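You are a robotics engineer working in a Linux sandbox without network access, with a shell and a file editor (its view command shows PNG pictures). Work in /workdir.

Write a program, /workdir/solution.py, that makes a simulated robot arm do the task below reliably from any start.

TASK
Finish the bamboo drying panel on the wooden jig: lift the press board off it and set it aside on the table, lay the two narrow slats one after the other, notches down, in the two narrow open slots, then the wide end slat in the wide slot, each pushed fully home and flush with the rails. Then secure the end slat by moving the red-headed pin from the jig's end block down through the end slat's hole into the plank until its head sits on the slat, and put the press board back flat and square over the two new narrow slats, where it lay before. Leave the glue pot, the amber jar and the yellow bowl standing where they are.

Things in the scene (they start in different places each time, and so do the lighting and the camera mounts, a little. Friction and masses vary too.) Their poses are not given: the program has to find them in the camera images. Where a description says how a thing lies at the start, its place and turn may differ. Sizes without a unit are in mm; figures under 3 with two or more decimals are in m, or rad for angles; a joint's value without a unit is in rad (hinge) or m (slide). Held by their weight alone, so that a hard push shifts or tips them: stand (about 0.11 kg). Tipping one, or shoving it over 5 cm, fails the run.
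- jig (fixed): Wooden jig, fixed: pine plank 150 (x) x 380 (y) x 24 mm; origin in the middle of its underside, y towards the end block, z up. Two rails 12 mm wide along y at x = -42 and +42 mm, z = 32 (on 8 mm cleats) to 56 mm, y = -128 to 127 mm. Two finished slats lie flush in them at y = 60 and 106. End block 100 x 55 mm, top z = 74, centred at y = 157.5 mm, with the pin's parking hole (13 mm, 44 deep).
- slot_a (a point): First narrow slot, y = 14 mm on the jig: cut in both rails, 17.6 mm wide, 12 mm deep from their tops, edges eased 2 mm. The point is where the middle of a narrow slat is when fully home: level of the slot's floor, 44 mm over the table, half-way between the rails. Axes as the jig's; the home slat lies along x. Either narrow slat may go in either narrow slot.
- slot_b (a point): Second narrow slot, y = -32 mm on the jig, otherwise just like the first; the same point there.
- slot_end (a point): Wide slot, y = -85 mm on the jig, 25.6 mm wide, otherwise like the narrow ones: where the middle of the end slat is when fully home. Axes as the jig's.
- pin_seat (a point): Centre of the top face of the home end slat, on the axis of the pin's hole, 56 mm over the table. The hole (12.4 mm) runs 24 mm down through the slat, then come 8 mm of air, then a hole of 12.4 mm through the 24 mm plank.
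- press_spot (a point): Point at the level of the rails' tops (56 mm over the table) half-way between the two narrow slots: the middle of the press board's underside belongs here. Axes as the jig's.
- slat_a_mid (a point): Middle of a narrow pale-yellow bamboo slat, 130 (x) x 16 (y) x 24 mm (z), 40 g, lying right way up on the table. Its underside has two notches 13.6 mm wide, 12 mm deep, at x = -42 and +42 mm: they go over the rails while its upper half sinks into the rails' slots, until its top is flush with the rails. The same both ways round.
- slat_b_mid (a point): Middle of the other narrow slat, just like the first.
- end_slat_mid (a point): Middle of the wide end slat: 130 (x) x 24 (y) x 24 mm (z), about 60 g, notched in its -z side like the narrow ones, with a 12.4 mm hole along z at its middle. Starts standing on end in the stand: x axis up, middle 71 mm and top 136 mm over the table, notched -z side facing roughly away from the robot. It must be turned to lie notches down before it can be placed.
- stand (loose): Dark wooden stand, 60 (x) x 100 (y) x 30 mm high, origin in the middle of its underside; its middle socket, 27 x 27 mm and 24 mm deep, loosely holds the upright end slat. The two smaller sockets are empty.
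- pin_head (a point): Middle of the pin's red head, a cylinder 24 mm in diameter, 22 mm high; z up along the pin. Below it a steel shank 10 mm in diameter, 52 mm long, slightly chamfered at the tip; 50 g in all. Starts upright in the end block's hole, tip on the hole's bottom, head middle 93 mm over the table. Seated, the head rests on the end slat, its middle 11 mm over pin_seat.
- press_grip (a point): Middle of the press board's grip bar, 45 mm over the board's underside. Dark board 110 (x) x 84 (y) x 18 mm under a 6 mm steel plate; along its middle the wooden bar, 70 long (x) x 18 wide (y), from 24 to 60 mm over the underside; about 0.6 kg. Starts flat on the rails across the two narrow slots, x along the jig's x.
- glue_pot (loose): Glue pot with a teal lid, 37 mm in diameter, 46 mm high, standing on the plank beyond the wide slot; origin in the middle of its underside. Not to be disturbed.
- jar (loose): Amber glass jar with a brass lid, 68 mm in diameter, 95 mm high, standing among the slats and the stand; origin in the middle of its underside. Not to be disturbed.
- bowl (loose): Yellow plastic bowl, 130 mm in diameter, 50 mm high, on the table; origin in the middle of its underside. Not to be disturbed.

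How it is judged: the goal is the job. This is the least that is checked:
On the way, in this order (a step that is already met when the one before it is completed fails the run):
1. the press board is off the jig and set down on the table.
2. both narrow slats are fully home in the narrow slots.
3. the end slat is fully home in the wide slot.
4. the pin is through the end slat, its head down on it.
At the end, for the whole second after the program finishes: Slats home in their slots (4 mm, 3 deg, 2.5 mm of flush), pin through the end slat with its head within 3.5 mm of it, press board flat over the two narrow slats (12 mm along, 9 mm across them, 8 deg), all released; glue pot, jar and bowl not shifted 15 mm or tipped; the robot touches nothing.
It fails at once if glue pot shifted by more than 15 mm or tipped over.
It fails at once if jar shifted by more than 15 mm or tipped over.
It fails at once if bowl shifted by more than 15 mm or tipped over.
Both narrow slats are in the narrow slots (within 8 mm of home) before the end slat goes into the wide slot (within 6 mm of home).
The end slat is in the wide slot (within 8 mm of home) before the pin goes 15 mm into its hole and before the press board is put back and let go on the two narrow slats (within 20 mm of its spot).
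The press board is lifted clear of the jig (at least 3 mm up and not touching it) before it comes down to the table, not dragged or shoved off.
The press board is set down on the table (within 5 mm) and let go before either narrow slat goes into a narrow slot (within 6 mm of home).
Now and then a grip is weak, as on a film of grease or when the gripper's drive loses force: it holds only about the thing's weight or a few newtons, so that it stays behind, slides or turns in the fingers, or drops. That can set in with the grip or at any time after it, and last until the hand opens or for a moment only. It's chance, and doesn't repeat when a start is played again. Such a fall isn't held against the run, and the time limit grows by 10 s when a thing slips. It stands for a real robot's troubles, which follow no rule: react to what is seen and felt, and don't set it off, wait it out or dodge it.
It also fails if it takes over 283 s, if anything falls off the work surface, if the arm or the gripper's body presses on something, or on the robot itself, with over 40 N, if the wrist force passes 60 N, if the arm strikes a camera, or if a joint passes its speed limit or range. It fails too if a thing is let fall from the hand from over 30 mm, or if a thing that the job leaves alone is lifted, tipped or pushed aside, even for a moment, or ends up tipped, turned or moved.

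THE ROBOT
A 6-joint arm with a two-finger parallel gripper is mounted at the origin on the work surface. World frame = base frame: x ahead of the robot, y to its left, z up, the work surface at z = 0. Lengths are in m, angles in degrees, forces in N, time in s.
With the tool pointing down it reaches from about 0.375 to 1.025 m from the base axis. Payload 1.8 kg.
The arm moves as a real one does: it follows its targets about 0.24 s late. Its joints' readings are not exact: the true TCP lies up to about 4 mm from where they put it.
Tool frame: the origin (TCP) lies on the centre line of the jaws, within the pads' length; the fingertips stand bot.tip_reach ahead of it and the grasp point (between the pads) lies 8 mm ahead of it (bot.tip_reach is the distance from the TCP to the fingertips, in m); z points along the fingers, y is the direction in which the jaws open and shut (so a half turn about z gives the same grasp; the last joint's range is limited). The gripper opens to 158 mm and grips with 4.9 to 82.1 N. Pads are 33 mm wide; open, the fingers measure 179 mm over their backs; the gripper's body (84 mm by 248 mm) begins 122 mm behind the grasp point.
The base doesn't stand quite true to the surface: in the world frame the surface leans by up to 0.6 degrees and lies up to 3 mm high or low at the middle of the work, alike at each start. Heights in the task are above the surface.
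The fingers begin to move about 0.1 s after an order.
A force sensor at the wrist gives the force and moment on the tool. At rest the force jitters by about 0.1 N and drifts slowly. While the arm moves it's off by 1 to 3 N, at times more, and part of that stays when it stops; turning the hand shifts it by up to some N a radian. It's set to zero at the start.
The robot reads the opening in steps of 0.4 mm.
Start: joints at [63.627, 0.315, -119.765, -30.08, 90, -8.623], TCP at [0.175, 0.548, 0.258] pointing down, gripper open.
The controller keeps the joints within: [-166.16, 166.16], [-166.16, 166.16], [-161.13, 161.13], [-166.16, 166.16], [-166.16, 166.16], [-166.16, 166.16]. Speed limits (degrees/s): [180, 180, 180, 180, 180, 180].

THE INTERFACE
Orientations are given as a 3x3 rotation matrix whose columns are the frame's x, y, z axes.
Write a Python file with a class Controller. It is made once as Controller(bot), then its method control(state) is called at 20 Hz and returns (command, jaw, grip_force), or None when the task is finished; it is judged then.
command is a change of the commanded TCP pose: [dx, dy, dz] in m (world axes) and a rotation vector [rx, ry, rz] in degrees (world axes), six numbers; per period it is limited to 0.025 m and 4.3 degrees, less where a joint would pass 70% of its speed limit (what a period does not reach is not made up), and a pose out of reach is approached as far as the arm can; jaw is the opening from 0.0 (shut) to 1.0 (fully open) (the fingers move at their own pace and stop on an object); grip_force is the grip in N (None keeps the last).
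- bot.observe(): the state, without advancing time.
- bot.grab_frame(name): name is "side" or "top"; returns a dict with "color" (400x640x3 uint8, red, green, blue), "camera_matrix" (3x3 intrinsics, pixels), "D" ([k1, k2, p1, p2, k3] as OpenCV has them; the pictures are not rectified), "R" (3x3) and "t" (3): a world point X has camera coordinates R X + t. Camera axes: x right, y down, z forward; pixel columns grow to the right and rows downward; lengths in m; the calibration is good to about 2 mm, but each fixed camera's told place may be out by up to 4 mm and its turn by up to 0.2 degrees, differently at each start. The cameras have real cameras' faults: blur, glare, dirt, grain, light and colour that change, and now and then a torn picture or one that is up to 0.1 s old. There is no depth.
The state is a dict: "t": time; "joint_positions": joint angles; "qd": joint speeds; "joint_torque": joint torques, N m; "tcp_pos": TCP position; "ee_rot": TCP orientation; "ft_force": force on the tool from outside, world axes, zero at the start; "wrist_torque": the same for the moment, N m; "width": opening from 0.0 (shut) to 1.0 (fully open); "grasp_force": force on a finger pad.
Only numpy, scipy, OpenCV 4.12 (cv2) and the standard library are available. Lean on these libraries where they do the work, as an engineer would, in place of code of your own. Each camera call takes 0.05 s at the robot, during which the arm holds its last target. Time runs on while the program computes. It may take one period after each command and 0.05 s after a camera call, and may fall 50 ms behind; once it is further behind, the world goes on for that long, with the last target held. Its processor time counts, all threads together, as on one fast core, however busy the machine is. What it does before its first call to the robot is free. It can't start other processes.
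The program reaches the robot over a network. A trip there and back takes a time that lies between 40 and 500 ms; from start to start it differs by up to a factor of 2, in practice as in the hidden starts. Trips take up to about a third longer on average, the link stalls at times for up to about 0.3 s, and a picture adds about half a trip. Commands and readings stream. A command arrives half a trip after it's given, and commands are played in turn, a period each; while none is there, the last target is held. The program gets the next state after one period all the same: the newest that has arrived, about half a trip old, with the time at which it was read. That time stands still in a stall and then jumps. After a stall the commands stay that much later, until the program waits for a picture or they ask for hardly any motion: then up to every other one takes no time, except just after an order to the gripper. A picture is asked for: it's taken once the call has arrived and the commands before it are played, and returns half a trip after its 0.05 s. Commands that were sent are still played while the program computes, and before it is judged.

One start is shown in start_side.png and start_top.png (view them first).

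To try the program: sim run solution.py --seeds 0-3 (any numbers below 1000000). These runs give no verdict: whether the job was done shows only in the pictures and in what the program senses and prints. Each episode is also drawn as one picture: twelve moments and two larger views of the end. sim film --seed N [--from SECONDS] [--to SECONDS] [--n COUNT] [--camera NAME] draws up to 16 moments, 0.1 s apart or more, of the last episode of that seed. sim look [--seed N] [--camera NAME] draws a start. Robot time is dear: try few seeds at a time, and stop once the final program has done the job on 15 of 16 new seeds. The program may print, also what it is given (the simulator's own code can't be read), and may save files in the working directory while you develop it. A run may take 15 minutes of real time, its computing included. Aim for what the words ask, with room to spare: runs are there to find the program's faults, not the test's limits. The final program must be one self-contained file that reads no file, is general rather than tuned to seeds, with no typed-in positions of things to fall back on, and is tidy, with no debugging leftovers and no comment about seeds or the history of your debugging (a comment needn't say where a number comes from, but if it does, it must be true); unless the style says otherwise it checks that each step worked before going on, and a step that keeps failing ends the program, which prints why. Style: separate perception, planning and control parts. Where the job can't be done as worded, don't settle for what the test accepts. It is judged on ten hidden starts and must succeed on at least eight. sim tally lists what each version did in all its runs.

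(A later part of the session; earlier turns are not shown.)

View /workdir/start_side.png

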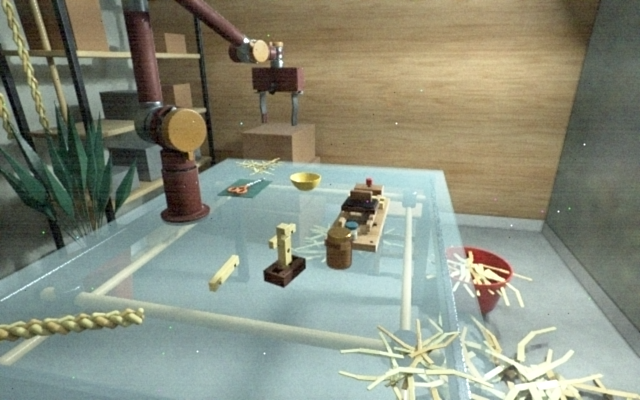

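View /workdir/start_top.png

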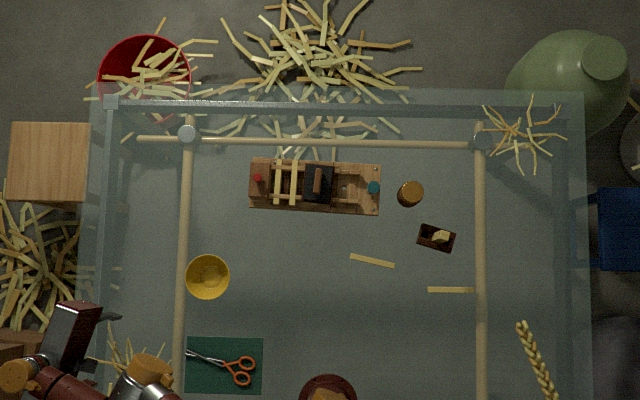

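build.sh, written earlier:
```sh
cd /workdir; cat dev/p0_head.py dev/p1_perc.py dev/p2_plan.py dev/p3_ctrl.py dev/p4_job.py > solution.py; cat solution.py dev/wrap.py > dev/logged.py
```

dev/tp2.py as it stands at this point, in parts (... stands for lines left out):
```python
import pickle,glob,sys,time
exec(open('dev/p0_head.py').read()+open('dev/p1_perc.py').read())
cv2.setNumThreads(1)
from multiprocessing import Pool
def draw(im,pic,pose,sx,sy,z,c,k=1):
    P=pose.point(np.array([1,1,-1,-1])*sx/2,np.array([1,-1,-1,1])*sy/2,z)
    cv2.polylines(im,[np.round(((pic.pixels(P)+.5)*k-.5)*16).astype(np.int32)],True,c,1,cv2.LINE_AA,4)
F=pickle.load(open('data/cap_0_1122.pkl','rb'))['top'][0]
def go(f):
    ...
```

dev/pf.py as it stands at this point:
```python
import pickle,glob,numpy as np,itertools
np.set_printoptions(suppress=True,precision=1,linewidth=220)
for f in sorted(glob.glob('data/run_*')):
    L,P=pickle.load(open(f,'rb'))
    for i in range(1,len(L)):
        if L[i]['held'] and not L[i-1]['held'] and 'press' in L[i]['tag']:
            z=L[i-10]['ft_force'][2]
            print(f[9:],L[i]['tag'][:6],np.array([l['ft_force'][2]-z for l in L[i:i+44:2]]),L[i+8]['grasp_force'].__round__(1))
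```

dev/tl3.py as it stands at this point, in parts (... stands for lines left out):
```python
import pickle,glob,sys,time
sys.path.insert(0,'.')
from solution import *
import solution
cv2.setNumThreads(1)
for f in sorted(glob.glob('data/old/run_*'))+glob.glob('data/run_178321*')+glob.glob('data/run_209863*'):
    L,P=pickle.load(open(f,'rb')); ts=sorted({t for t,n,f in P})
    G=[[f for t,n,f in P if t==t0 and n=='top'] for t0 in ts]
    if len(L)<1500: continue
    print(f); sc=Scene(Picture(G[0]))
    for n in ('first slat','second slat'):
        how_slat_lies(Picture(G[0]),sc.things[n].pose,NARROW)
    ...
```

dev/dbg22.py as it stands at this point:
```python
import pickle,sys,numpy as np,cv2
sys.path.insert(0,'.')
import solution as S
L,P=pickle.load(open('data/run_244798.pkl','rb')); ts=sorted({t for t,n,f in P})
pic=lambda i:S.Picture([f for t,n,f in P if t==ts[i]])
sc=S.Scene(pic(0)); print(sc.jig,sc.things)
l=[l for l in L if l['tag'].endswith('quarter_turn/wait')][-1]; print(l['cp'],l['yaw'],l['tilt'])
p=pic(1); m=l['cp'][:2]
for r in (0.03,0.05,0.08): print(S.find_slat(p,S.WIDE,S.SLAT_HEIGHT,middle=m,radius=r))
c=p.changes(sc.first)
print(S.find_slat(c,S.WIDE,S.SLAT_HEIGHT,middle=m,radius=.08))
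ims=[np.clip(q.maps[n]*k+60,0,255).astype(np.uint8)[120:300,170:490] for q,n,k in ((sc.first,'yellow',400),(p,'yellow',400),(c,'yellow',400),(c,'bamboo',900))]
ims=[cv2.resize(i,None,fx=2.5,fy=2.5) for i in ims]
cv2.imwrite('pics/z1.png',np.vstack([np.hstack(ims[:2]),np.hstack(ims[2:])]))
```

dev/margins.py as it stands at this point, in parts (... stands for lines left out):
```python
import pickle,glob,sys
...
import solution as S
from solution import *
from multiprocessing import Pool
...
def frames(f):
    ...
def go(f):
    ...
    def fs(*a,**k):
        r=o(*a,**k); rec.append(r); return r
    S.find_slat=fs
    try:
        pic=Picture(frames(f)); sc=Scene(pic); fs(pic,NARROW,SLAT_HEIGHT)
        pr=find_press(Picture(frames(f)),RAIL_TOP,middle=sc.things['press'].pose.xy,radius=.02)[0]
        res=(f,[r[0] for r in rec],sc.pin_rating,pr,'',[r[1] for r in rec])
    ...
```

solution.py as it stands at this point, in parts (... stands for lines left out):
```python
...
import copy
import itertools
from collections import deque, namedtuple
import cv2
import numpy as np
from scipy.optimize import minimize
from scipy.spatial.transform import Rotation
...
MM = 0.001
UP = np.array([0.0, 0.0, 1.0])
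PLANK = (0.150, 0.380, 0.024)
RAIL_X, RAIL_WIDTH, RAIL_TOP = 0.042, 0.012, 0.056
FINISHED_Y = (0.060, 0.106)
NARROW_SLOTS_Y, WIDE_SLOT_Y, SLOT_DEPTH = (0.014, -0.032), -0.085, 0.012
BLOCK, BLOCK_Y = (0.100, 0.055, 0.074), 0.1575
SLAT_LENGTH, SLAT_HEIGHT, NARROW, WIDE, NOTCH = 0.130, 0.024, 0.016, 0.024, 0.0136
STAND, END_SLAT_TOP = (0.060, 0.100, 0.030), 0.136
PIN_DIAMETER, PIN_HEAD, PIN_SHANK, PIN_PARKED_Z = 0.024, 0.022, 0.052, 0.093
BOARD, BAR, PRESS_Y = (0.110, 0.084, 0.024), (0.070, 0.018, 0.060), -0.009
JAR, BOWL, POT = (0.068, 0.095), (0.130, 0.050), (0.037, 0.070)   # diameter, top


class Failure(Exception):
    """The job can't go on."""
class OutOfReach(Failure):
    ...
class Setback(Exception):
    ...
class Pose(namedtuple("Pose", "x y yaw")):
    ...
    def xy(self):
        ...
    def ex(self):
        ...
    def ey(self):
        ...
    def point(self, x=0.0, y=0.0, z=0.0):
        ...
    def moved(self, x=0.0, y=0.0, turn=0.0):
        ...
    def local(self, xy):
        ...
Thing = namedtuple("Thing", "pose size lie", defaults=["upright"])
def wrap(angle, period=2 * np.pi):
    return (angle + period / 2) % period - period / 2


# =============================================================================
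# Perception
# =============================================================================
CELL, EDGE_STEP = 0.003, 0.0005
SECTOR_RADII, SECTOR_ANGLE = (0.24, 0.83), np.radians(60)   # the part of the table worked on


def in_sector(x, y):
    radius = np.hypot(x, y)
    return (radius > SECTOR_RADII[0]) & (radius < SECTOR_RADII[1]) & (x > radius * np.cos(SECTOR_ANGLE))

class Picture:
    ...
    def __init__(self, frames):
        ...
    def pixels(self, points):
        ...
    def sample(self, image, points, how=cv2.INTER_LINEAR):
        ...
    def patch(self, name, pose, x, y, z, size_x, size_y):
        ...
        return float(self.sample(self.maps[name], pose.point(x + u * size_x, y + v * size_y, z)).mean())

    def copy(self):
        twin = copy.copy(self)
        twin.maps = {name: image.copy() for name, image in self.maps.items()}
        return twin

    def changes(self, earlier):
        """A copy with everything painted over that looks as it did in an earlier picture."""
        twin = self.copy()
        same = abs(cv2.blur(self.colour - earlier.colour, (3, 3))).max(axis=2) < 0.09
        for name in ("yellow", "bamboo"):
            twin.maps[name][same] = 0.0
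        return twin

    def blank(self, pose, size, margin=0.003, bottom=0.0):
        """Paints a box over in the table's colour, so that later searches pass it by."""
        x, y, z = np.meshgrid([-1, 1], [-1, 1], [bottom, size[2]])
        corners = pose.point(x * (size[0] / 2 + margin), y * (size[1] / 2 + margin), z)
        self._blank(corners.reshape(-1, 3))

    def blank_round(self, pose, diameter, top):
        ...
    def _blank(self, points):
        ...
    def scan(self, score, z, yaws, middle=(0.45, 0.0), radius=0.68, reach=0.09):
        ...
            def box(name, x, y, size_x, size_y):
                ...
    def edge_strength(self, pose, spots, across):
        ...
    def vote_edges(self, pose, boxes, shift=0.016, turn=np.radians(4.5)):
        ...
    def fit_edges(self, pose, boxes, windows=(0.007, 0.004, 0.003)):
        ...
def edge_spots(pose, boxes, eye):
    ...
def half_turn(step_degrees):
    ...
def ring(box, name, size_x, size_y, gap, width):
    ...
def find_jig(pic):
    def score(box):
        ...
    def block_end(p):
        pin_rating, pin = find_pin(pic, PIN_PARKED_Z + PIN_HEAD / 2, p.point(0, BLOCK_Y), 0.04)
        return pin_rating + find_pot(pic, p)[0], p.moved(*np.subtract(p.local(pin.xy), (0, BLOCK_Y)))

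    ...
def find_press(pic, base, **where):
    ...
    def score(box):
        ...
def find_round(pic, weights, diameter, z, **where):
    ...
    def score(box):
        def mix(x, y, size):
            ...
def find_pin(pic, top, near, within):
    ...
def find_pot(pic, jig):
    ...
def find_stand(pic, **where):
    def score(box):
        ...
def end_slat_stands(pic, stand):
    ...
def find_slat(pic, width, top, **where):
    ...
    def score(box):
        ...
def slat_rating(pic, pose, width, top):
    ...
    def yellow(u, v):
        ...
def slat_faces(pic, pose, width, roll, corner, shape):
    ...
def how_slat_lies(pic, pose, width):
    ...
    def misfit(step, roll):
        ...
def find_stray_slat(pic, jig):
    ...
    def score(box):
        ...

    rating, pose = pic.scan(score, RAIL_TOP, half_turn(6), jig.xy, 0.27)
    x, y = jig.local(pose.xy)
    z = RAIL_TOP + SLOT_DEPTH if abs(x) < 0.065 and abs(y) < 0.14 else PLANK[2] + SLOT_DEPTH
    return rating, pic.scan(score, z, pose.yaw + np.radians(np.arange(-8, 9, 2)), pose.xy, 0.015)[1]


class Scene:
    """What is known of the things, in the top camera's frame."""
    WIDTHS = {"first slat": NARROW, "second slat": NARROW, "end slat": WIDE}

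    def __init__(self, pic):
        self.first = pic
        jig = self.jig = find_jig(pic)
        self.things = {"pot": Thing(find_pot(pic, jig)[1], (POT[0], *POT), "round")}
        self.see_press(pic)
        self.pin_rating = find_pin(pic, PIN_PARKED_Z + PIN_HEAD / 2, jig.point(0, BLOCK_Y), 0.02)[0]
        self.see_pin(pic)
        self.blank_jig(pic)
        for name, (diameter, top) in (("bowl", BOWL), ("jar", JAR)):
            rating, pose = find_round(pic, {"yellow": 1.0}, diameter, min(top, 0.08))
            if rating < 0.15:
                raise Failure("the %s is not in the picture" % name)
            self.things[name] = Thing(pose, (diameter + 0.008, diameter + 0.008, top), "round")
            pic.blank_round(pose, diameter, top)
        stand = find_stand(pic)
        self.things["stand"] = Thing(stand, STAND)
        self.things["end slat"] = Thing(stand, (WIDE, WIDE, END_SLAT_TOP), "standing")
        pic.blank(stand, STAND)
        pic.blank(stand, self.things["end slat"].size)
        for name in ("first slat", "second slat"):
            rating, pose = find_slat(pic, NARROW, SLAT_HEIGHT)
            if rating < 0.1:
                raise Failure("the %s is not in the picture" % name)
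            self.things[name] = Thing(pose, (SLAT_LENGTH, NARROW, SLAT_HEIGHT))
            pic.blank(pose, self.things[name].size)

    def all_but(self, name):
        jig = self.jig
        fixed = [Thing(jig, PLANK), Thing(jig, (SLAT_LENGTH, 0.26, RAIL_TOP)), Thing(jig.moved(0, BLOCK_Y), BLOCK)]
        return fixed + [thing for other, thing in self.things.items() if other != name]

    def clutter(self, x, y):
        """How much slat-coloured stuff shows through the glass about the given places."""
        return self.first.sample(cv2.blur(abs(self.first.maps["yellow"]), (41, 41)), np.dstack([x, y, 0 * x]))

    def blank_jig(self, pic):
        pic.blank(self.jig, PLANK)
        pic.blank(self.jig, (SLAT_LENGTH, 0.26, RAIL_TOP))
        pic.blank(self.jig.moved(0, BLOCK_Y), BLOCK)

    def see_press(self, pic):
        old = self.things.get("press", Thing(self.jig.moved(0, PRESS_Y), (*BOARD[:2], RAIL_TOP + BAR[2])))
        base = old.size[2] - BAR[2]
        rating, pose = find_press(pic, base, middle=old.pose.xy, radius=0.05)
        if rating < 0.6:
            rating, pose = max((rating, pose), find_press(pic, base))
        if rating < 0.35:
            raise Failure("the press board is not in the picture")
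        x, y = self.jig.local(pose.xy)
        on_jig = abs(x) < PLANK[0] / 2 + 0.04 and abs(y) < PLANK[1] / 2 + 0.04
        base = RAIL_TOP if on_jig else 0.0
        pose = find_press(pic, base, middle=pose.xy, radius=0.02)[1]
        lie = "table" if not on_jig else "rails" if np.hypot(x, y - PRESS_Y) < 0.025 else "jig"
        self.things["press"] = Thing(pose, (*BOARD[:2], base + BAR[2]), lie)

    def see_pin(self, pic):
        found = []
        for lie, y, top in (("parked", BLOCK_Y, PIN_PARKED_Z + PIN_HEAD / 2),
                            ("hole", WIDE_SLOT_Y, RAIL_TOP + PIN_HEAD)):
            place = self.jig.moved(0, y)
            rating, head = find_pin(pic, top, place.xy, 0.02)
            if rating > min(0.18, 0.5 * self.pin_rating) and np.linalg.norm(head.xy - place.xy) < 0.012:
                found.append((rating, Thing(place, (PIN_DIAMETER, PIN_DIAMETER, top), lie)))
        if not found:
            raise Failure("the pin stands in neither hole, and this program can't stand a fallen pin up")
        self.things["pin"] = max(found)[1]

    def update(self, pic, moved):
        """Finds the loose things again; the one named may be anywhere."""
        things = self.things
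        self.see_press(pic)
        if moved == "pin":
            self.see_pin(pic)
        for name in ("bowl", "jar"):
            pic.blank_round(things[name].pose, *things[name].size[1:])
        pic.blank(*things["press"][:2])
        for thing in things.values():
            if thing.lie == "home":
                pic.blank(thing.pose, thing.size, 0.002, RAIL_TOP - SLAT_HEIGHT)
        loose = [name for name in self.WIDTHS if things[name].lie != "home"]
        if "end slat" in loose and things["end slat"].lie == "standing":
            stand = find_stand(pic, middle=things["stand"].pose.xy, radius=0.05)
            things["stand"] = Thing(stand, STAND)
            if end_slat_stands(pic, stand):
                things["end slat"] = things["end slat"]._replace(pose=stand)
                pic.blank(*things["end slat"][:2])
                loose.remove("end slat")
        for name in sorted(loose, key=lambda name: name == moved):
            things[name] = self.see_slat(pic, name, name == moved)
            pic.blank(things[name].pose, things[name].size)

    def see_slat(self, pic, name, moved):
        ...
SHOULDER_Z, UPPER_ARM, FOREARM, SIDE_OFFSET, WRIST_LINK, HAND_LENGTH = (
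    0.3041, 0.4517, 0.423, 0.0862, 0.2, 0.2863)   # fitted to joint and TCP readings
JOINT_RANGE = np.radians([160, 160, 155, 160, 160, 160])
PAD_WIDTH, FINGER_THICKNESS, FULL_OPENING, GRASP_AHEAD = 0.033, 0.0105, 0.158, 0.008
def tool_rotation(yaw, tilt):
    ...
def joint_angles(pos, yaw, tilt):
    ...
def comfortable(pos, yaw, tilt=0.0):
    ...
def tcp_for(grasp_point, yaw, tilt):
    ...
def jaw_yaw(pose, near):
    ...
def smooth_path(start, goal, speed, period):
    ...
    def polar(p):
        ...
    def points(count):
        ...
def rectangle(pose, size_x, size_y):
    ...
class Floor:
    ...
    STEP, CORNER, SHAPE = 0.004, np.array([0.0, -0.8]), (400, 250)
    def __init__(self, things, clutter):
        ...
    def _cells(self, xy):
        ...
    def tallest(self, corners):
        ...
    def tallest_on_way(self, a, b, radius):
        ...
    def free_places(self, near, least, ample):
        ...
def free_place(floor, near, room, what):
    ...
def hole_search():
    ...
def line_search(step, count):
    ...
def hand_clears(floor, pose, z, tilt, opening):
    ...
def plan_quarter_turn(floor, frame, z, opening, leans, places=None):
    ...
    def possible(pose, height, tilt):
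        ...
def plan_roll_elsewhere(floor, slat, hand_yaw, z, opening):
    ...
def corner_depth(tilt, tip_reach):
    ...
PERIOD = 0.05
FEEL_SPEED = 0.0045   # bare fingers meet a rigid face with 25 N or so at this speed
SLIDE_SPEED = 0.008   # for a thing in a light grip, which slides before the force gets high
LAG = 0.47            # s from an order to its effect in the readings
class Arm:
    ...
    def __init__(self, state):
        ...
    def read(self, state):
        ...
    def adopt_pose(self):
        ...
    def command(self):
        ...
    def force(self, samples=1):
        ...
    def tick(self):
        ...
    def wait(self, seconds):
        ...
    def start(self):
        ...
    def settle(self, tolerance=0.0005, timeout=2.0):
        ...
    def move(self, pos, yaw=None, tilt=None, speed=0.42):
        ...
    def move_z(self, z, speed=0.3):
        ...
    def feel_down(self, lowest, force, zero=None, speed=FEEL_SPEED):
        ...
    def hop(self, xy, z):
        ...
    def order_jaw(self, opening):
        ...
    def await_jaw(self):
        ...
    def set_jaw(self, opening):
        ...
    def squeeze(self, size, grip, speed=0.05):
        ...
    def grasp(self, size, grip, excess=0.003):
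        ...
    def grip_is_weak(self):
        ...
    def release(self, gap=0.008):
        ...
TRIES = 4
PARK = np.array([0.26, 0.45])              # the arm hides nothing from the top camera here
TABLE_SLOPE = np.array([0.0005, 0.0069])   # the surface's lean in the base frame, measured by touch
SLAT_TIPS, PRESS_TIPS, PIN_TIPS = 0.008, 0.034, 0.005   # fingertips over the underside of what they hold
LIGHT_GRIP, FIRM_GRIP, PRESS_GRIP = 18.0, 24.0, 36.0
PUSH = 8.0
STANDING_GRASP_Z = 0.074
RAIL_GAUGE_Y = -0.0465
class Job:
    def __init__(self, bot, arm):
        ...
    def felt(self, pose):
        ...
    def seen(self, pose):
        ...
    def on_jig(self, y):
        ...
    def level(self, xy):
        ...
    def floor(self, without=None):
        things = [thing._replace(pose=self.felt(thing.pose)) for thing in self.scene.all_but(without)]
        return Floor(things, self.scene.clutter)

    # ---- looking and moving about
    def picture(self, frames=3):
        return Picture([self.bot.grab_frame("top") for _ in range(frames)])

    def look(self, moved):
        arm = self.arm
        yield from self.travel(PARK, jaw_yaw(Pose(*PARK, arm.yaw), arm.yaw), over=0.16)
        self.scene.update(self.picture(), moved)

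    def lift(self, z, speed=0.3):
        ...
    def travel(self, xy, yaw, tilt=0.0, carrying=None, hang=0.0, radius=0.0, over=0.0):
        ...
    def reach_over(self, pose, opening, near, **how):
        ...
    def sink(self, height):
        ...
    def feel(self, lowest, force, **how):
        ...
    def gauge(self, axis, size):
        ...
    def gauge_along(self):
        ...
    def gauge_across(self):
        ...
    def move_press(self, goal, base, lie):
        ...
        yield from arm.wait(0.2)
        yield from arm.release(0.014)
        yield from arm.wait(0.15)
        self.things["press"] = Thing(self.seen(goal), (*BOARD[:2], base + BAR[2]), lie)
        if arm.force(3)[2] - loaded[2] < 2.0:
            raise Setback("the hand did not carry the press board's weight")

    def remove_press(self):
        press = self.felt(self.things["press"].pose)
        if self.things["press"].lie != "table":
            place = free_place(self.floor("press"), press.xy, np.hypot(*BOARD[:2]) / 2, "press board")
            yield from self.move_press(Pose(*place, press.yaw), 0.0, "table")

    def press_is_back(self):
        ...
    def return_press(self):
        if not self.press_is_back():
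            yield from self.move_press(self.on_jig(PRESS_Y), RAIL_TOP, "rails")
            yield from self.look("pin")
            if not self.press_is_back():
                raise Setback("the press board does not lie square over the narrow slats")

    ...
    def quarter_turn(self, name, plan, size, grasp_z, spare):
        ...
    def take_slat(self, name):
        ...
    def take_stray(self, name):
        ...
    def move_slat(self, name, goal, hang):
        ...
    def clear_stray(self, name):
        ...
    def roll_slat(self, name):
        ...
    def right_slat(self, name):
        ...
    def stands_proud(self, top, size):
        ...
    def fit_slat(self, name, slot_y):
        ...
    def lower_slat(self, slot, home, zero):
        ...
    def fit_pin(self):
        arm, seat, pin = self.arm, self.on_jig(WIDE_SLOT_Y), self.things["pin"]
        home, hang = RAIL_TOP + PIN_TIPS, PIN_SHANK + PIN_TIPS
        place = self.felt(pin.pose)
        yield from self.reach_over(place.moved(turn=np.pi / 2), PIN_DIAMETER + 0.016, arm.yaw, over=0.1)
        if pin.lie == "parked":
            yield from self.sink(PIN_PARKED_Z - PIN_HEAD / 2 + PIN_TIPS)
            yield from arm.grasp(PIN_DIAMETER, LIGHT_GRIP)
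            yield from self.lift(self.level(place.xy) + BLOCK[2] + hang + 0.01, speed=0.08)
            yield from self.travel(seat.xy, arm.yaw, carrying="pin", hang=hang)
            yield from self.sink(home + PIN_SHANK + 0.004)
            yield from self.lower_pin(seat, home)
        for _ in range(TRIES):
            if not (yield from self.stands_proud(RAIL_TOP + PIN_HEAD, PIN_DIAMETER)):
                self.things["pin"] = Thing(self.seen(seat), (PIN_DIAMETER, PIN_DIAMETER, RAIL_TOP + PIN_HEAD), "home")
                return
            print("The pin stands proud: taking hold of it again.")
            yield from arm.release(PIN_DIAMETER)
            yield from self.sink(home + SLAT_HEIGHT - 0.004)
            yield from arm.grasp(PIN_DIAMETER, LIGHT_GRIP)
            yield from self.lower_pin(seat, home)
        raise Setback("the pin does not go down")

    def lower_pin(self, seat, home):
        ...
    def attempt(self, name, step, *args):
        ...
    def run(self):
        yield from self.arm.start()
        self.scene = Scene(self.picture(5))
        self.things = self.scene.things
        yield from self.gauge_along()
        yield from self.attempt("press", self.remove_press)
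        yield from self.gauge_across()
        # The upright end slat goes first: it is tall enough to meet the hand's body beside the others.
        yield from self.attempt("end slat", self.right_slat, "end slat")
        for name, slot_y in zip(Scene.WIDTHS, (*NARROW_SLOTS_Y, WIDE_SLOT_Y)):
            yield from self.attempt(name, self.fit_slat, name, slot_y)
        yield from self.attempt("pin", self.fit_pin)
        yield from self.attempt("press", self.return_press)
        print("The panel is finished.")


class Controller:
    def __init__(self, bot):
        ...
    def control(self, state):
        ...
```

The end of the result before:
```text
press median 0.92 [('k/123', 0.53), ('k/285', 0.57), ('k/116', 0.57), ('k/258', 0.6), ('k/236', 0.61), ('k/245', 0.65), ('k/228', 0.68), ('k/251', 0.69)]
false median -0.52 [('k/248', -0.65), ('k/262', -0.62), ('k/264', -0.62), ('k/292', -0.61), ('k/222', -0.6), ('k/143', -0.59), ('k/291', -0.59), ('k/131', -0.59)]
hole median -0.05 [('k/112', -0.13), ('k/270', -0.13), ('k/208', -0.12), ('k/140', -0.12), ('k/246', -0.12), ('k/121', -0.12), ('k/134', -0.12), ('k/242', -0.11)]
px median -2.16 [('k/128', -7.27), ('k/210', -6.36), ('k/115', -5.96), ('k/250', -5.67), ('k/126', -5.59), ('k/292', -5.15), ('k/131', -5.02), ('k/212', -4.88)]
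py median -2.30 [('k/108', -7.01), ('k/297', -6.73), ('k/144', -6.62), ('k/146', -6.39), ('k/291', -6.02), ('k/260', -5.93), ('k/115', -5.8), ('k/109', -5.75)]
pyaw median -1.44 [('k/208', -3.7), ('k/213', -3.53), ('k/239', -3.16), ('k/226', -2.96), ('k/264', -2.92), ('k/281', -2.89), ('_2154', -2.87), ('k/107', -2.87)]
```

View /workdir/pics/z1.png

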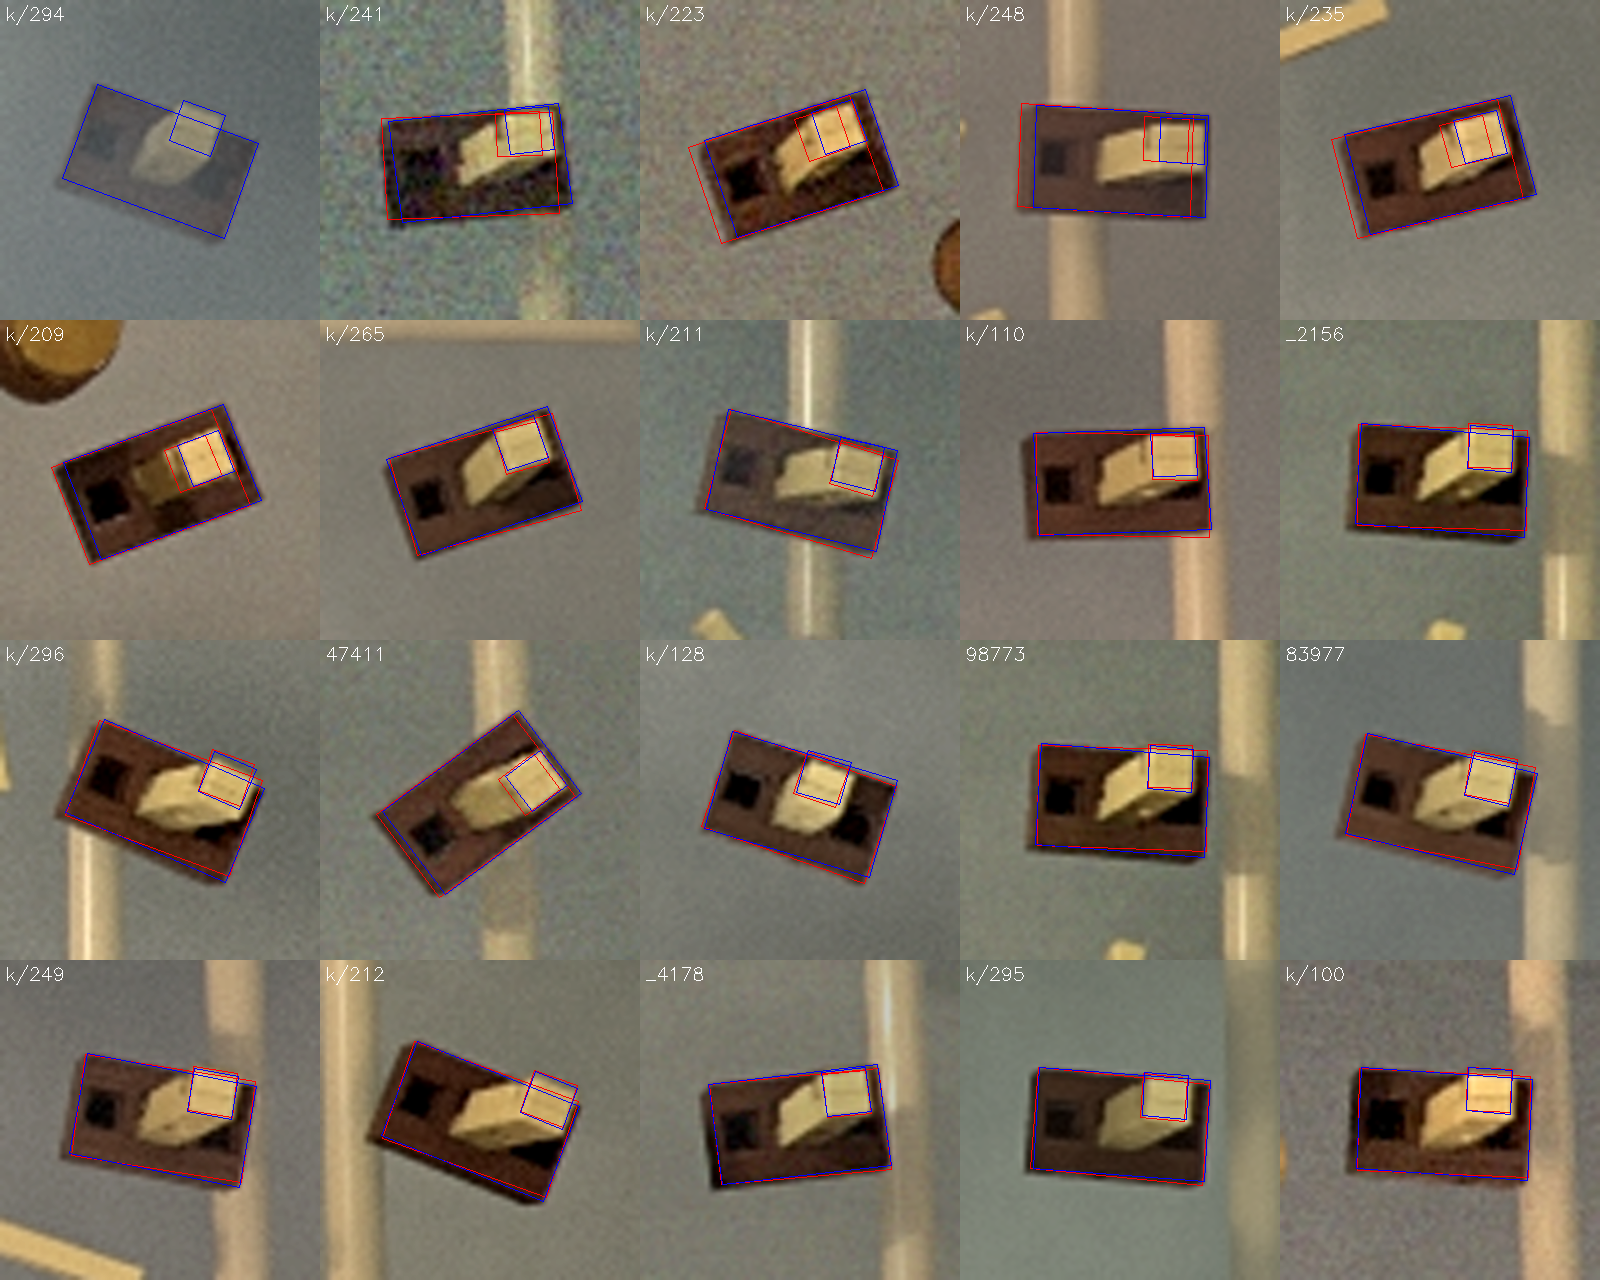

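```bash
cd /workdir && python3 - <<'E'
p='dev/p1_perc.py'; s=open(p).read()
old=s[s.index("    def changes("):s.index("    def blank(self")]
new='''    def less(self, earlier):
        """A copy with the colours of an earlier picture taken out, so that only what is new shows."""
        twin = self.copy()
        for name in ("yellow", "red", "bamboo"):
            twin.maps[name] -= earlier.maps[name]
        return twin

'''
s=s.replace(old,new)
old=s[s.index("class Scene:"):s.index("    def all_but(")]
new='''class Scene:
    """What is known of the things, in the top camera's frame."""
    WIDTHS = {"first slat": NARROW, "second slat": NARROW, "end slat": WIDE}

    def __init__(self, pic):
        self.background = pic   # the things are painted out of it as they are found
        jig = self.jig = find_jig(pic)
        rating, press = find_press(pic, RAIL_TOP, middle=jig.point(0, PRESS_Y)[:2], radius=0.03)
        if rating < 0.35:
            raise Failure("the press board is not on the jig")
        self.things = {"pot": Thing(find_pot(pic, jig)[1], (POT[0], *POT), "round"),
                       "press": Thing(press, (*BOARD[:2], RAIL_TOP + BAR[2]), "rails"),
                       "pin": Thing(jig.moved(0, BLOCK_Y), (PIN_DIAMETER, PIN_DIAMETER, PIN_PARKED_TOP), "parked")}
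        self.ratings = {"pin": find_pin(pic, PIN_PARKED_TOP, jig.point(0, BLOCK_Y), 0.012)[0]}
        self.blank_jig(pic)
        for name, (diameter, top) in (("bowl", BOWL), ("jar", JAR)):
            rating, pose = find_round(pic, {"yellow": 1.0}, diameter, min(top, 0.08))
            if rating < 0.1:
                raise Failure("the %s is not in the picture" % name)
            self.things[name] = Thing(pose, (diameter + 0.008, diameter + 0.008, top), "round")
            pic.blank_round(pose, diameter, top)
        stand = find_stand(pic)
        self.things["stand"] = Thing(stand, STAND)
        self.things["end slat"] = Thing(stand, (WIDE, WIDE, END_SLAT_TOP), "standing")
        pic.blank(stand, STAND)
        pic.blank(stand, self.things["end slat"].size)
        for name in ("first slat", "second slat"):
            self.ratings[name], pose = find_slat(pic, NARROW, SLAT_HEIGHT)
            if self.ratings[name] < FAINT_SLAT:
                raise Failure("the %s is not in the picture" % name)
            self.things[name] = Thing(pose, (SLAT_LENGTH, NARROW, SLAT_HEIGHT))
            pic.blank(pose, self.things[name].size)

'''
s=s.replace(old,new)
s=s.replace('''        return self.first.sample(cv2.blur(abs(self.first.maps["yellow"]), (41, 41)), np.dstack([x, y, 0 * x]))''','''        yellow = cv2.blur(abs(self.background.maps["yellow"]), (41, 41))
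        return self.background.sample(yellow, np.dstack([x, y, 0 * x]))''')
s=s[:s.index("    def see_press(")]+'''    def see_press(self, pic, moved):
        old = self.things["press"]
        base = old.size[2] - BAR[2]
        rating, pose = find_press(pic, base, middle=old.pose.xy, radius=0.05)
        if rating < 0.6 and moved:
            rating, pose = max((rating, pose), find_press(pic.less(self.background), base))
        if rating < 0.35:
            raise Failure("the press board is not in the picture")
        x, y = self.jig.local(pose.xy)
        on_jig = abs(x) < PLANK[0] / 2 + 0.04 and abs(y) < PLANK[1] / 2 + 0.04
        base = RAIL_TOP if on_jig else 0.0
        pose = find_press(pic, base, middle=pose.xy, radius=0.02)[1]
        lie = "table" if not on_jig else "rails" if np.hypot(x, y - PRESS_Y) < 0.025 else "jig"
        self.things["press"] = Thing(pose, (*BOARD[:2], base + BAR[2]), lie)

    def see_pin(self, pic):
        for lie, y, top, least in (("parked", BLOCK_Y, PIN_PARKED_TOP, 0.6 * self.ratings["pin"]),
                                   ("hole", WIDE_SLOT_Y, RAIL_TOP + PIN_HEAD, 0.1)):
            place = self.jig.moved(0, y)
            rating, head = find_pin(pic, top, place.xy, 0.02)
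            if rating > least and np.linalg.norm(head.xy - place.xy) < 0.012:
                self.things["pin"] = Thing(place, (PIN_DIAMETER, PIN_DIAMETER, top), lie)
                return
        raise Failure("the pin stands in neither hole, and this program can't stand a fallen pin up")

    def update(self, pic, moved):
        """Finds the loose things again; those named may be anywhere."""
        things = self.things
        self.see_press(pic, "press" in moved)
        if "pin" in moved:
            self.see_pin(pic)
        for name in ("bowl", "jar"):
            pic.blank_round(things[name].pose, *things[name].size[1:])
        pic.blank_round(things["pot"].pose, *POT)
        pic.blank(*things["press"][:2])
        fitted = [Thing(self.jig.moved(0, y), (SLAT_LENGTH, NARROW, RAIL_TOP), "home") for y in FINISHED_Y]
        for thing in fitted + list(things.values()):
            if thing.lie == "home":
                pic.blank(thing.pose, thing.size, 0.002, RAIL_TOP - SLAT_HEIGHT)
        loose = [name for name in self.WIDTHS if things[name].lie != "home"]
        if things["end slat"].lie == "standing":
            stand = find_stand(pic, middle=things["stand"].pose.xy, radius=0.05)
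            things["stand"] = Thing(stand, STAND)
            if "end slat" not in moved or end_slat_stands(pic, stand):
                things["end slat"] = things["end slat"]._replace(pose=stand)
                pic.blank(*things["end slat"][:2])
                loose.remove("end slat")
        for name in sorted(loose, key=lambda name: name in moved):
            things[name] = self.see_slat(pic, name, name in moved)
            pic.blank(things[name].pose, things[name].size)

    def see_slat(self, pic, name, moved):
        old, width = self.things[name], self.WIDTHS[name]
        table = pic.less(self.background)
        self.blank_jig(table)
        table.blank(*self.things["stand"][:2], 0.0)
        rating, pose = find_slat(table, width, SLAT_HEIGHT, middle=old.pose.xy, radius=0.03)
        strayed = np.linalg.norm(pose.xy - old.pose.xy)
        if rating > FAINT_SLAT and strayed < 0.004 and not moved:
            return old
        if rating < FAINT_SLAT or (rating < CLEAR_SLAT and strayed > 0.02):
            rating, pose = max((rating, pose), find_slat(table, width, SLAT_HEIGHT))
            if rating < CLEAR_SLAT:
                stray_rating, stray = find_stray_slat(pic.less(self.background), self.jig)
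                if stray_rating > 0.045 and (rating < FAINT_SLAT or np.linalg.norm(stray.xy - pose.xy) > 0.02):
                    return Thing(stray, (SLAT_LENGTH, width, RAIL_TOP + SLAT_HEIGHT), "stray")
            if rating < FAINT_SLAT:
                raise Failure("the %s is not in the picture" % name)
        lie, fitted = how_slat_lies(pic, pose, width)
        if lie == "side":
            return Thing(fitted, (SLAT_LENGTH, SLAT_HEIGHT, width), lie)
        return Thing(pose, (SLAT_LENGTH, width, SLAT_HEIGHT), lie)


'''
s=s.replace("self.ratings = {\"pin\": find_pin(pic, PIN_PARKED_TOP, jig.point(0, BLOCK_Y), 0.012)[0]}","self.pin_rating = find_pin(pic, PIN_PARKED_TOP, jig.point(0, BLOCK_Y), 0.012)[0]")
s=s.replace('self.ratings["pin"]','self.pin_rating').replace("self.ratings[name]","rating")
s=s.replace("PIN_PARKED_Z + PIN_HEAD / 2","PIN_PARKED_TOP")
s=s.replace("SECTOR_RADII, SECTOR_ANGLE =","FAINT_SLAT, CLEAR_SLAT = 0.06, 0.18   # slat ratings: under a smudge on the lens, and beyond doubt\nSECTOR_RADII, SECTOR_ANGLE =")
open(p,'w').write(s)
p='dev/p0_head.py'; s=open(p).read()
s=s.replace("PIN_SHANK, PIN_PARKED_Z = 0.024, 0.022, 0.052, 0.093","PIN_SHANK, PIN_PARKED_TOP = 0.024, 0.022, 0.052, 0.104")
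open(p,'w').write(s)
p='dev/p4_job.py'; s=open(p).read()
s=s.replace("PIN_PARKED_Z - PIN_HEAD / 2","PIN_PARKED_TOP - PIN_HEAD").replace("def look(self, moved):","def look(self, *moved):").replace('self.look("pin")','self.look("press", "pin")')
open(p,'w').write(s)
E
sh dev/build.sh; python3 -m pyflakes solution.py; awk 'length>120' solution.py; ls data/old | head -30
cat > dev/relook.py <<'E'
import sys; sys.path.insert(0,'.'); sys.path.insert(0,'dev')
from margins import *
def go(f):
    L,P=pickle.load(open(f,'rb')); ts=sorted({t for t,n,q in P}); out=[]
    pic=lambda i:Picture([q for t,n,q in P if t==ts[i] and n=='top'])
    try: sc=Scene(pic(0))
    except Exception as e: return [f+repr(e)]
    for i in range(1,len(ts)):
        p=pic(i); j=sc.jig
        loc=find_press(p,RAIL_TOP,middle=j.point(0,PRESS_Y)[:2],radius=.05)[0]
        g=find_press(p.less(sc.background),0.0); c=p.less(sc.background); c.blank(g[1],(.13,.1,.1)); g2=find_press(c,0.0)[0]
        pins=[find_pin(p,z,j.point(0,y),.02)[0] for y,z in ((BLOCK_Y,.104),(WIDE_SLOT_Y,.078))]
        for n in ('bowl','jar'): p.blank_round(sc.things[n].pose,*sc.things[n].size[1:])
        p.blank_round(sc.things['pot'].pose,*POT); p.blank(g[1],(.11,.084,.06))
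        for y in FINISHED_Y: p.blank(j.moved(0,y),(.13,.016,RAIL_TOP),.002,.032)
        t=p.less(sc.background); sc.blank_jig(t); t.blank(*sc.things['stand'][:2],0.)
        rs=[]
        for k in range(4):
            r,q=find_slat(t,NARROW,SLAT_HEIGHT); rs.append(r); t.blank(q,(.13,.026,.024))
            if r>.09: p.blank(q,(.13,.026,.024))
        st=find_stray_slat(p.less(sc.background),j)
        out.append('%s t%3.0f press jig %.2f glob %.2f next %.2f pin %.2f/%.2f %.2f slats %s stray %.3f at %s'%(f[-11:-4],ts[i],loc,g[0],g2,pins[0],sc.pin_rating,pins[1],np.round(rs,2),st[0],np.round(j.local(st[1].xy),3)))
    return out
for o in Pool().map(go,sorted(glob.glob('data/run_*')+glob.glob('data/old/run_*'))): print('\n'.join(o))
E
python3 dev/relook.py
```

```text
run_105325.pkl
run_108663.pkl
run_136665.pkl
run_180268.pkl
run_209863.pkl
run_218087.pkl
run_78846.pkl
run_84141.pkl
run_98773.pkl
_105325 t123 press jig 0.29 glob 0.91 next 0.52 pin 0.48/0.49 0.11 slats [ 0.29  0.02  0.04 -0.  ] stray 0.070 at [-0.001  0.015]
_105325 t201 press jig 0.76 glob 0.75 next 0.50 pin 0.14/0.49 0.56 slats [0.04 0.07 0.07 0.07] stray 0.049 at [ 0.001 -0.087]
_108663 t107 press jig 0.28 glob 0.94 next 0.48 pin 0.52/0.53 0.04 slats [ 0.27 -0.01 -0.01  0.  ] stray 0.132 at [-0.001 -0.033]
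_136665 t105 press jig 0.32 glob 0.88 next 0.49 pin 0.41/0.41 0.10 slats [0.29 0.06 0.01 0.02] stray 0.071 at [ 0.001 -0.033]
_136665 t175 press jig 0.79 glob 0.83 next 0.47 pin 0.12/0.41 0.49 slats [0.01 0.01 0.   0.02] stray 0.046 at [-0.004 -0.087]
_180268 t112 press jig 0.19 glob 0.91 next 0.54 pin 0.38/0.39 0.05 slats [0.21 0.01 0.01 0.01] stray 0.150 at [-0.001  0.015]
_180268 t184 press jig 0.90 glob 0.92 next 0.53 pin 0.09/0.39 0.44 slats [-0.    0.01  0.01  0.04] stray 0.089 at [ 0.004 -0.084]
_209863 t 27 press jig 0.95 glob 0.97 next 0.61 pin 0.56/0.57 0.05 slats [ 0.32  0.31 -0.    0.02] stray 0.007 at [0.137 0.047]
_218087 t 98 press jig 0.26 glob 0.92 next 0.50 pin 0.39/0.39 0.06 slats [ 0.27  0.   -0.02  0.01] stray 0.055 at [-0.001  0.015]
_218087 t161 press jig 0.87 glob 0.88 next 0.49 pin 0.12/0.39 0.37 slats [-0.01  0.02  0.01  0.02] stray 0.032 at [ 0.001 -0.084]

n_84141 t112 press jig 0.17 glob 0.89 next 0.53 pin 0.32/0.32 0.02 slats [0.24 0.02 0.02 0.02] stray 0.140 at [-0.     0.015]
n_84141 t182 press jig 0.87 glob 0.90 next 0.52 pin 0.07/0.32 0.40 slats [0.02 0.02 0.01 0.02] stray 0.093 at [-0.001 -0.084]
n_98773 t108 press jig 0.23 glob 0.97 next 0.50 pin 0.53/0.56 0.06 slats [0.27 0.06 0.01 0.08] stray 0.102 at [-0.001  0.015]
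n_98773 t176 press jig 1.08 glob 1.10 next 0.54 pin 0.15/0.56 0.57 slats [0.06 0.   0.09 0.02] stray 0.061 at [ 0.003 -0.084]
_107549 t 54 press jig 0.26 glob 0.88 next 0.55 pin 0.32/0.32 0.03 slats [ 0.34  0.34  0.28 -0.  ] stray 0.009 at [-0.225 -0.139]
_107549 t 70 press jig 0.24 glob 0.89 next 0.51 pin 0.34/0.32 0.03 slats [0.35 0.32 0.28 0.02] stray 0.007 at [ 0.078 -0.028]
_107549 t 83 press jig 0.28 glob 0.91 next 0.50 pin 0.33/0.32 0.04 slats [0.34 0.33 0.28 0.01] stray 0.025 at [ 0.116 -0.1  ]
_107549 t197 press jig 0.76 glob 0.79 next 0.53 pin 0.09/0.32 0.40 slats [-0.01  0.01  0.01  0.01] stray 0.072 at [-0.001 -0.087]
_108663 t 53 press jig 0.33 glob 0.90 next 0.58 pin 0.52/0.55 0.03 slats [ 0.33  0.3   0.27 -0.  ] stray 0.030 at [ 0.121 -0.234]
_108663 t134 press jig 0.25 glob 0.94 next 0.53 pin 0.53/0.55 0.00 slats [ 0.12 -0.08  0.03  0.  ] stray 0.124 at [-0.004 -0.033]
_108663 t176 press jig 0.29 glob 0.89 next 0.50 pin 0.16/0.55 0.54 slats [-0.   -0.01 -0.01 -0.02] stray 0.115 at [-0.004 -0.033]
_108663 t194 press jig 1.00 glob 1.02 next 0.53 pin 0.11/0.55 0.50 slats [ 0.01 -0.02  0.01  0.01] stray 0.072 at [-0.003 -0.084]
_147411 t 64 press jig 0.36 glob 0.90 next 0.58 pin 0.30/0.32 0.10 slats [ 0.31  0.3   0.2  -0.01] stray 0.016 at [ 0.19  -0.026]
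_147411 t169 press jig 0.84 glob 0.88 next 0.52 pin 0.08/0.32 0.44 slats [-0.01 -0.01 -0.   -0.01] stray 0.037 at [ 0.006 -0.087]
_158062 t 58 press jig 0.20 glob 0.89 next 0.48 pin 0.42/0.42 0.06 slats [0.3  0.23 0.25 0.26] stray 0.018 at [-0.277 -0.046]
_158062 t151 press jig 0.89 glob 0.91 next 0.50 pin 0.14/0.42 0.47 slats [0.02 0.02 0.01 0.04] stray 0.064 at [-0.    -0.087]
_178321 t 55 press jig 0.25 glob 0.95 next 0.57 pin 0.46/0.48 0.04 slats [0.32 0.29 0.23 0.1 ] stray 0.007 at [0.074 0.093]
_178321 t153 press jig 0.97 glob 1.01 next 0.47 pin 0.14/0.48 0.46 slats [-0.01  0.04  0.03  0.01] stray 0.079 at [-0.006 -0.084]
_183977 t 60 press jig 0.23 glob 0.98 next 0.49 pin 0.47/0.48 0.04 slats [0.29 0.26 0.21 0.05] stray 0.012 at [-0.001 -0.226]
_183977 t190 press jig 0.90 glob 0.94 next 0.50 pin 0.10/0.48 0.51 slats [-0.   -0.    0.03  0.01] stray 0.071 at [ 0.001 -0.084]
_209863 t 55 press jig 0.31 glob 0.96 next 0.53 pin 0.59/0.57 0.06 slats [0.32 0.28 0.31 0.01] stray 0.015 at [ 0.192 -0.135]
_209863 t156 press jig 0.95 glob 0.97 next 0.63 pin 0.16/0.57 0.60 slats [ 0.01 -0.01  0.01 -0.02] stray 0.053 at [-0.006 -0.084]
_218087 t 54 press jig 0.33 glob 0.92 next 0.54 pin 0.39/0.40 0.06 slats [0.28 0.27 0.24 0.01] stray 0.007 at [-0.225  0.14 ]
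_218087 t 74 press jig 0.34 glob 0.92 next 0.59 pin 0.39/0.40 0.07 slats [0.27 0.29 0.24 0.15] stray 0.007 at [-0.241  0.129]
_218087 t 95 press jig 0.34 glob 0.92 next 0.58 pin 0.39/0.40 0.06 slats [0.29 0.27 0.24 0.03] stray 0.006 at [-0.245  0.115]
_218087 t117 press jig 0.34 glob 0.92 next 0.50 pin 0.39/0.40 0.06 slats [0.3  0.27 0.25 0.01] stray 0.006 at [-0.239  0.112]
_218087 t139 press jig 0.34 glob 0.92 next 0.59 pin 0.40/0.40 0.06 slats [0.3  0.27 0.26 0.13] stray 0.005 at [-0.251  0.12 ]
_235141 t 54 press jig 0.26 glob 0.75 next 0.56 pin 0.33/0.33 0.05 slats [0.24 0.18 0.14 0.06] stray 0.010 at [ 0.223 -0.129]
_235141 t151 press jig 0.74 glob 0.76 next 0.41 pin 0.07/0.33 0.37 slats [0.05 0.05 0.02 0.02] stray 0.066 at [ 0.003 -0.087]
_244798 t 58 press jig 0.32 glob 0.58 next 0.58 pin 0.58/0.61 0.02 slats [0.23 0.24 0.1  0.01] stray 0.025 at [-0.211 -0.035]
n_24762 t 54 press jig 0.34 glob 0.86 next 0.53 pin 0.50/0.49 0.09 slats [ 0.27  0.31  0.26 -0.  ] stray 0.005 at [-0.219 -0.135]
n_24762 t149 press jig 0.85 glob 0.87 next 0.53 pin 0.17/0.49 0.53 slats [ 0.    0.02 -0.    0.01] stray 0.054 at [-0.007 -0.084]
_280245 t 26 press jig 0.94 glob 0.97 next 0.48 pin 0.41/0.40 0.04 slats [ 0.3   0.3   0.02 -0.03] stray 0.015 at [0.131 0.088]
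_280245 t 36 press jig 0.94 glob 0.96 next 0.48 pin 0.41/0.40 0.03 slats [ 0.3   0.3  -0.02  0.  ] stray 0.016 at [-0.241  0.028]
_280245 t 80 press jig 0.28 glob 0.87 next 0.51 pin 0.41/0.40 0.04 slats [0.3  0.3  0.27 0.09] stray 0.013 at [-0.138 -0.061]
_280245 t135 press jig 0.31 glob 0.85 next 0.51 pin 0.40/0.40 0.03 slats [ 0.29  0.28 -0.05  0.03] stray 0.123 at [-0.003  0.015]
_280245 t159 press jig 0.29 glob 0.87 next 0.49 pin 0.39/0.40 0.03 slats [0.3  0.27 0.25 0.01] stray 0.015 at [-0.072 -0.235]
_280245 t235 press jig 0.25 glob 0.88 next 0.48 pin 0.16/0.40 0.46 slats [ 0.01 -0.01  0.02 -0.  ] stray 0.116 at [0.    0.012]
_280245 t258 press jig 0.95 glob 0.98 next 0.50 pin 0.16/0.40 0.46 slats [ 0.01 -0.01 -0.01  0.02] stray 0.071 at [-0.001 -0.084]
n_78846 t 55 press jig 0.28 glob 0.95 next 0.52 pin 0.55/0.56 0.06 slats [0.31 0.31 0.29 0.04] stray 0.013 at [-0.274  0.082]
n_78846 t153 press jig 0.89 glob 0.92 next 0.54 pin 0.14/0.56 0.56 slats [-0.    0.03  0.02  0.02] stray 0.057 at [ 0.002 -0.087]
n_98773 t108 press jig 0.23 glob 0.97 next 0.50 pin 0.53/0.56 0.06 slats [0.27 0.06 0.01 0.08] stray 0.102 at [-0.001  0.015]
n_98773 t176 press jig 1.08 glob 1.10 next 0.54 pin 0.15/0.56 0.57 slats [0.06 0.   0.09 0.02] stray 0.061 at [ 0.003 -0.084]
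```

```bash
cd /workdir && python3 - <<'E'
p='dev/p1_perc.py'; s=open(p).read()
old=s[s.index("        if rating < 0.6 and moved:"):s.index("        x, y = self.jig.local(pose.xy)\n        on_jig")]
s=s.replace(old,'''        if rating < 0.42:
            rating, pose = find_press(pic.less(self.background), base)
            if rating < 0.65:
                raise Failure("the press board is not in the picture")
''').replace("def see_press(self, pic, moved):","def see_press(self, pic):").replace('self.see_press(pic, "press" in moved)','self.see_press(pic)')
old=s[s.index("        strayed = np.linalg.norm(pose.xy - old.pose.xy)"):s.index("        lie, fitted = how_slat_lies")]
s=s.replace(old,'''        if rating > FAINT_SLAT and not moved:
            if np.linalg.norm(pose.xy - old.pose.xy) < 0.004:
                return old
        elif rating < CLEAR_SLAT:
            far_rating, far = find_slat(table, width, SLAT_HEIGHT)
            if far_rating > max(rating, FAINT_SLAT) + 0.04:
                rating, pose = far_rating, far
            if rating < CLEAR_SLAT:
                stray_rating, stray = find_stray_slat(pic.less(self.background), self.jig)
                if stray_rating > 0.045 and (rating < 0.13 or np.linalg.norm(stray.xy - pose.xy) > 0.02):
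                    return Thing(stray, (SLAT_LENGTH, width, RAIL_TOP + SLAT_HEIGHT), "stray")
            if rating < FAINT_SLAT:
                raise Failure("the %s is not in the picture" % name)
''')
s=s.replace('''"""Finds the loose things again; those named may be anywhere."""''','''"""Finds the loose things again; the one named may be anywhere."""''')
s=s.replace('if "pin" in moved:','if moved == "pin":').replace('"end slat" not in moved or','moved != "end slat" or').replace("name in moved","name == moved")
open(p,'w').write(s)
p='dev/p4_job.py'; s=open(p).read()
s=s.replace("def look(self, *moved):","def look(self, moved):").replace('self.look("press", "pin")','self.look("pin")')
open(p,'w').write(s)
E
sh dev/build.sh; python3 -m pyflakes solution.py; awk 'length>120' solution.py
cat > dev/replay.py <<'E'
# feed logged pictures of nominal first looks through Scene.update
import sys,time; sys.path.insert(0,'.'); sys.path.insert(0,'dev')
from margins import *
def go(f):
    L,P=pickle.load(open(f,'rb')); ts=sorted({t for t,n,q in P})
    pic=lambda i:Picture([q for t,n,q in P if t==ts[i] and n=='top'])
    t0=time.process_time(); sc=Scene(pic(0)); t0=time.process_time()-t0
    w=[l for l in L if l['tag'].endswith('quarter_turn/wait')]
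    if not w: return f
    l=w[0]; i=[k for k,t in enumerate(ts) if t>l['t']][0]
    pr=[l for l in L if 'remove_press' in l['tag'] and 'release' in l['tag']][-1]
    sc.things['press']=Thing(Pose(*pr['cp'][:2],pr['yaw']),(.11,.084,.06),'table')
    sc.things['end slat']=Thing(Pose(*l['cp'][:2],l['yaw']).moved(np.sign(l['tilt'])*.006),(.13,.024,.024))
    old=dict(sc.things); t1=time.process_time(); sc.update(pic(i),'end slat')
    return f[-11:-4]+' %.1f %.1f '%(t0,time.process_time()-t1)+' '.join('%s:%s,%.0f'%(n,t.lie,np.linalg.norm(t.pose.xy-old[n].pose.xy)*1e3) for n,t in sc.things.items() if 'slat' in n or n=='press')
for o in Pool().map(go,sorted(glob.glob('data/run_*'))): print(o)
E
python3 dev/replay.py; sed -i 's/sc.pin_rating,pr/sc.pin_rating,pr/' dev/margins.py; python3 dev/margins.py; python3 dev/mock.py | tail -8
```

```text
_107549 2.3 0.4 press:table,5 end slat:upright,12 first slat:upright,0 second slat:upright,0
_108663 2.5 0.4 press:table,2 end slat:upright,7 first slat:upright,0 second slat:upright,0
_147411 2.4 0.4 press:table,4 end slat:upright,4 first slat:upright,0 second slat:upright,0
_158062 2.2 0.4 press:table,5 end slat:upright,2 first slat:upright,0 second slat:upright,0
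_178321 2.3 0.4 press:table,3 end slat:upright,2 first slat:upright,0 second slat:upright,0
_183977 2.3 0.4 press:table,8 end slat:upright,12 first slat:upright,0 second slat:upright,0
_209863 2.1 0.4 press:table,2 end slat:upright,6 first slat:upright,0 second slat:upright,0
_218087 2.4 0.4 press:table,10 end slat:upright,12 first slat:upright,0 second slat:upright,0
_235141 2.4 0.4 press:table,0 end slat:upright,6 first slat:upright,0 second slat:upright,0
_244798 2.3 0.4 press:table,2 end slat:upright,6 first slat:upright,0 second slat:upright,0
n_24762 2.3 0.4 press:table,5 end slat:upright,4 first slat:upright,0 second slat:upright,0
_280245 2.3 0.4 press:table,3 end slat:upright,16 first slat:upright,0 second slat:upright,0
n_78846 2.2 0.4 press:table,2 end slat:upright,5 first slat:upright,0 second slat:upright,0
data/run_98773.pkl
slat median 0.30 [('244798', 0.113), ('ok/239', 0.174), ('183977', 0.184), ('ok/123', 0.186), ('ok/134', 0.199), ('ok/267', 0.212), ('235141', 0.217), ('ok/244', 0.218), ('ok/120', 0.218), ('ok/116', 0.225)]
third median -0.11 [('ok/113', -0.179), ('ok/225', -0.169), ('ok/134', -0.167), ('ok/259', -0.156), ('ok/250', -0.154), ('ok/233', -0.153), ('ok/226', -0.153), ('3_2153', -0.153), ('ok/281', -0.151), ('ok/240', -0.149)]
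gap median 0.19 [('244798', 0.012), ('ok/134', 0.032), ('183977', 0.05), ('ok/123', 0.079), ('ok/225', 0.084), ('ok/120', 0.089), ('ok/239', 0.092), ('ok/250', 0.097), ('ok/252', 0.098), ('1_6137', 0.105)]
pin median 0.46 [('ok/204', 0.136), ('1_1121', 0.217), ('ok/116', 0.223), ('ok/268', 0.229), ('ok/238', 0.239), ('ok/125', 0.265), ('ok/122', 0.267), ('ok/144', 0.309), ('4_2154', 0.319), ('147411', 0.319)]
press median 0.92 [('ok/123', 0.529), ('ok/285', 0.568), ('ok/116', 0.569), ('ok/236', 0.609), ('ok/258', 0.612), ('ok/245', 0.65), ('ok/251', 0.69), ('ok/228', 0.695), ('ok/248', 0.704), ('ok/268', 0.715)]
4_2154.pkl None ok 2.4 55.550000000000004 [-153. -110.   61.  -98.] [-102.   14.  126.  111.] []
5_2152.pkl None ok 2.4 58.550000000000004 [-149. -126.   42.  -95.] [-109.  -14.  106.  115.] []
6_4068.pkl None ok 2.4 57.6 [-151. -123.   57.  -51.] [-43.  46. 106. 100.] []
7_4071.pkl None ok 2.4 54.550000000000004 [-150. -115.   86. -106.] [-52.  54. 104. 122.] []
8_4174.pkl None ok 2.3 55.35 [-152. -118.   61. -110.] [-35.  46. 100.  97.] []
9_4178.pkl None ok 2.2 57.550000000000004 [-143. -106.   57. -127.] [-47.  31. 123.  92.] []
ok/263.png end slat Failure('there is no room to turn the end slat over') 2.5 10.350000000000001 [-146.  -70.   90.  -12.] [-113.  -30.   90.   74.] []
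318 320
```

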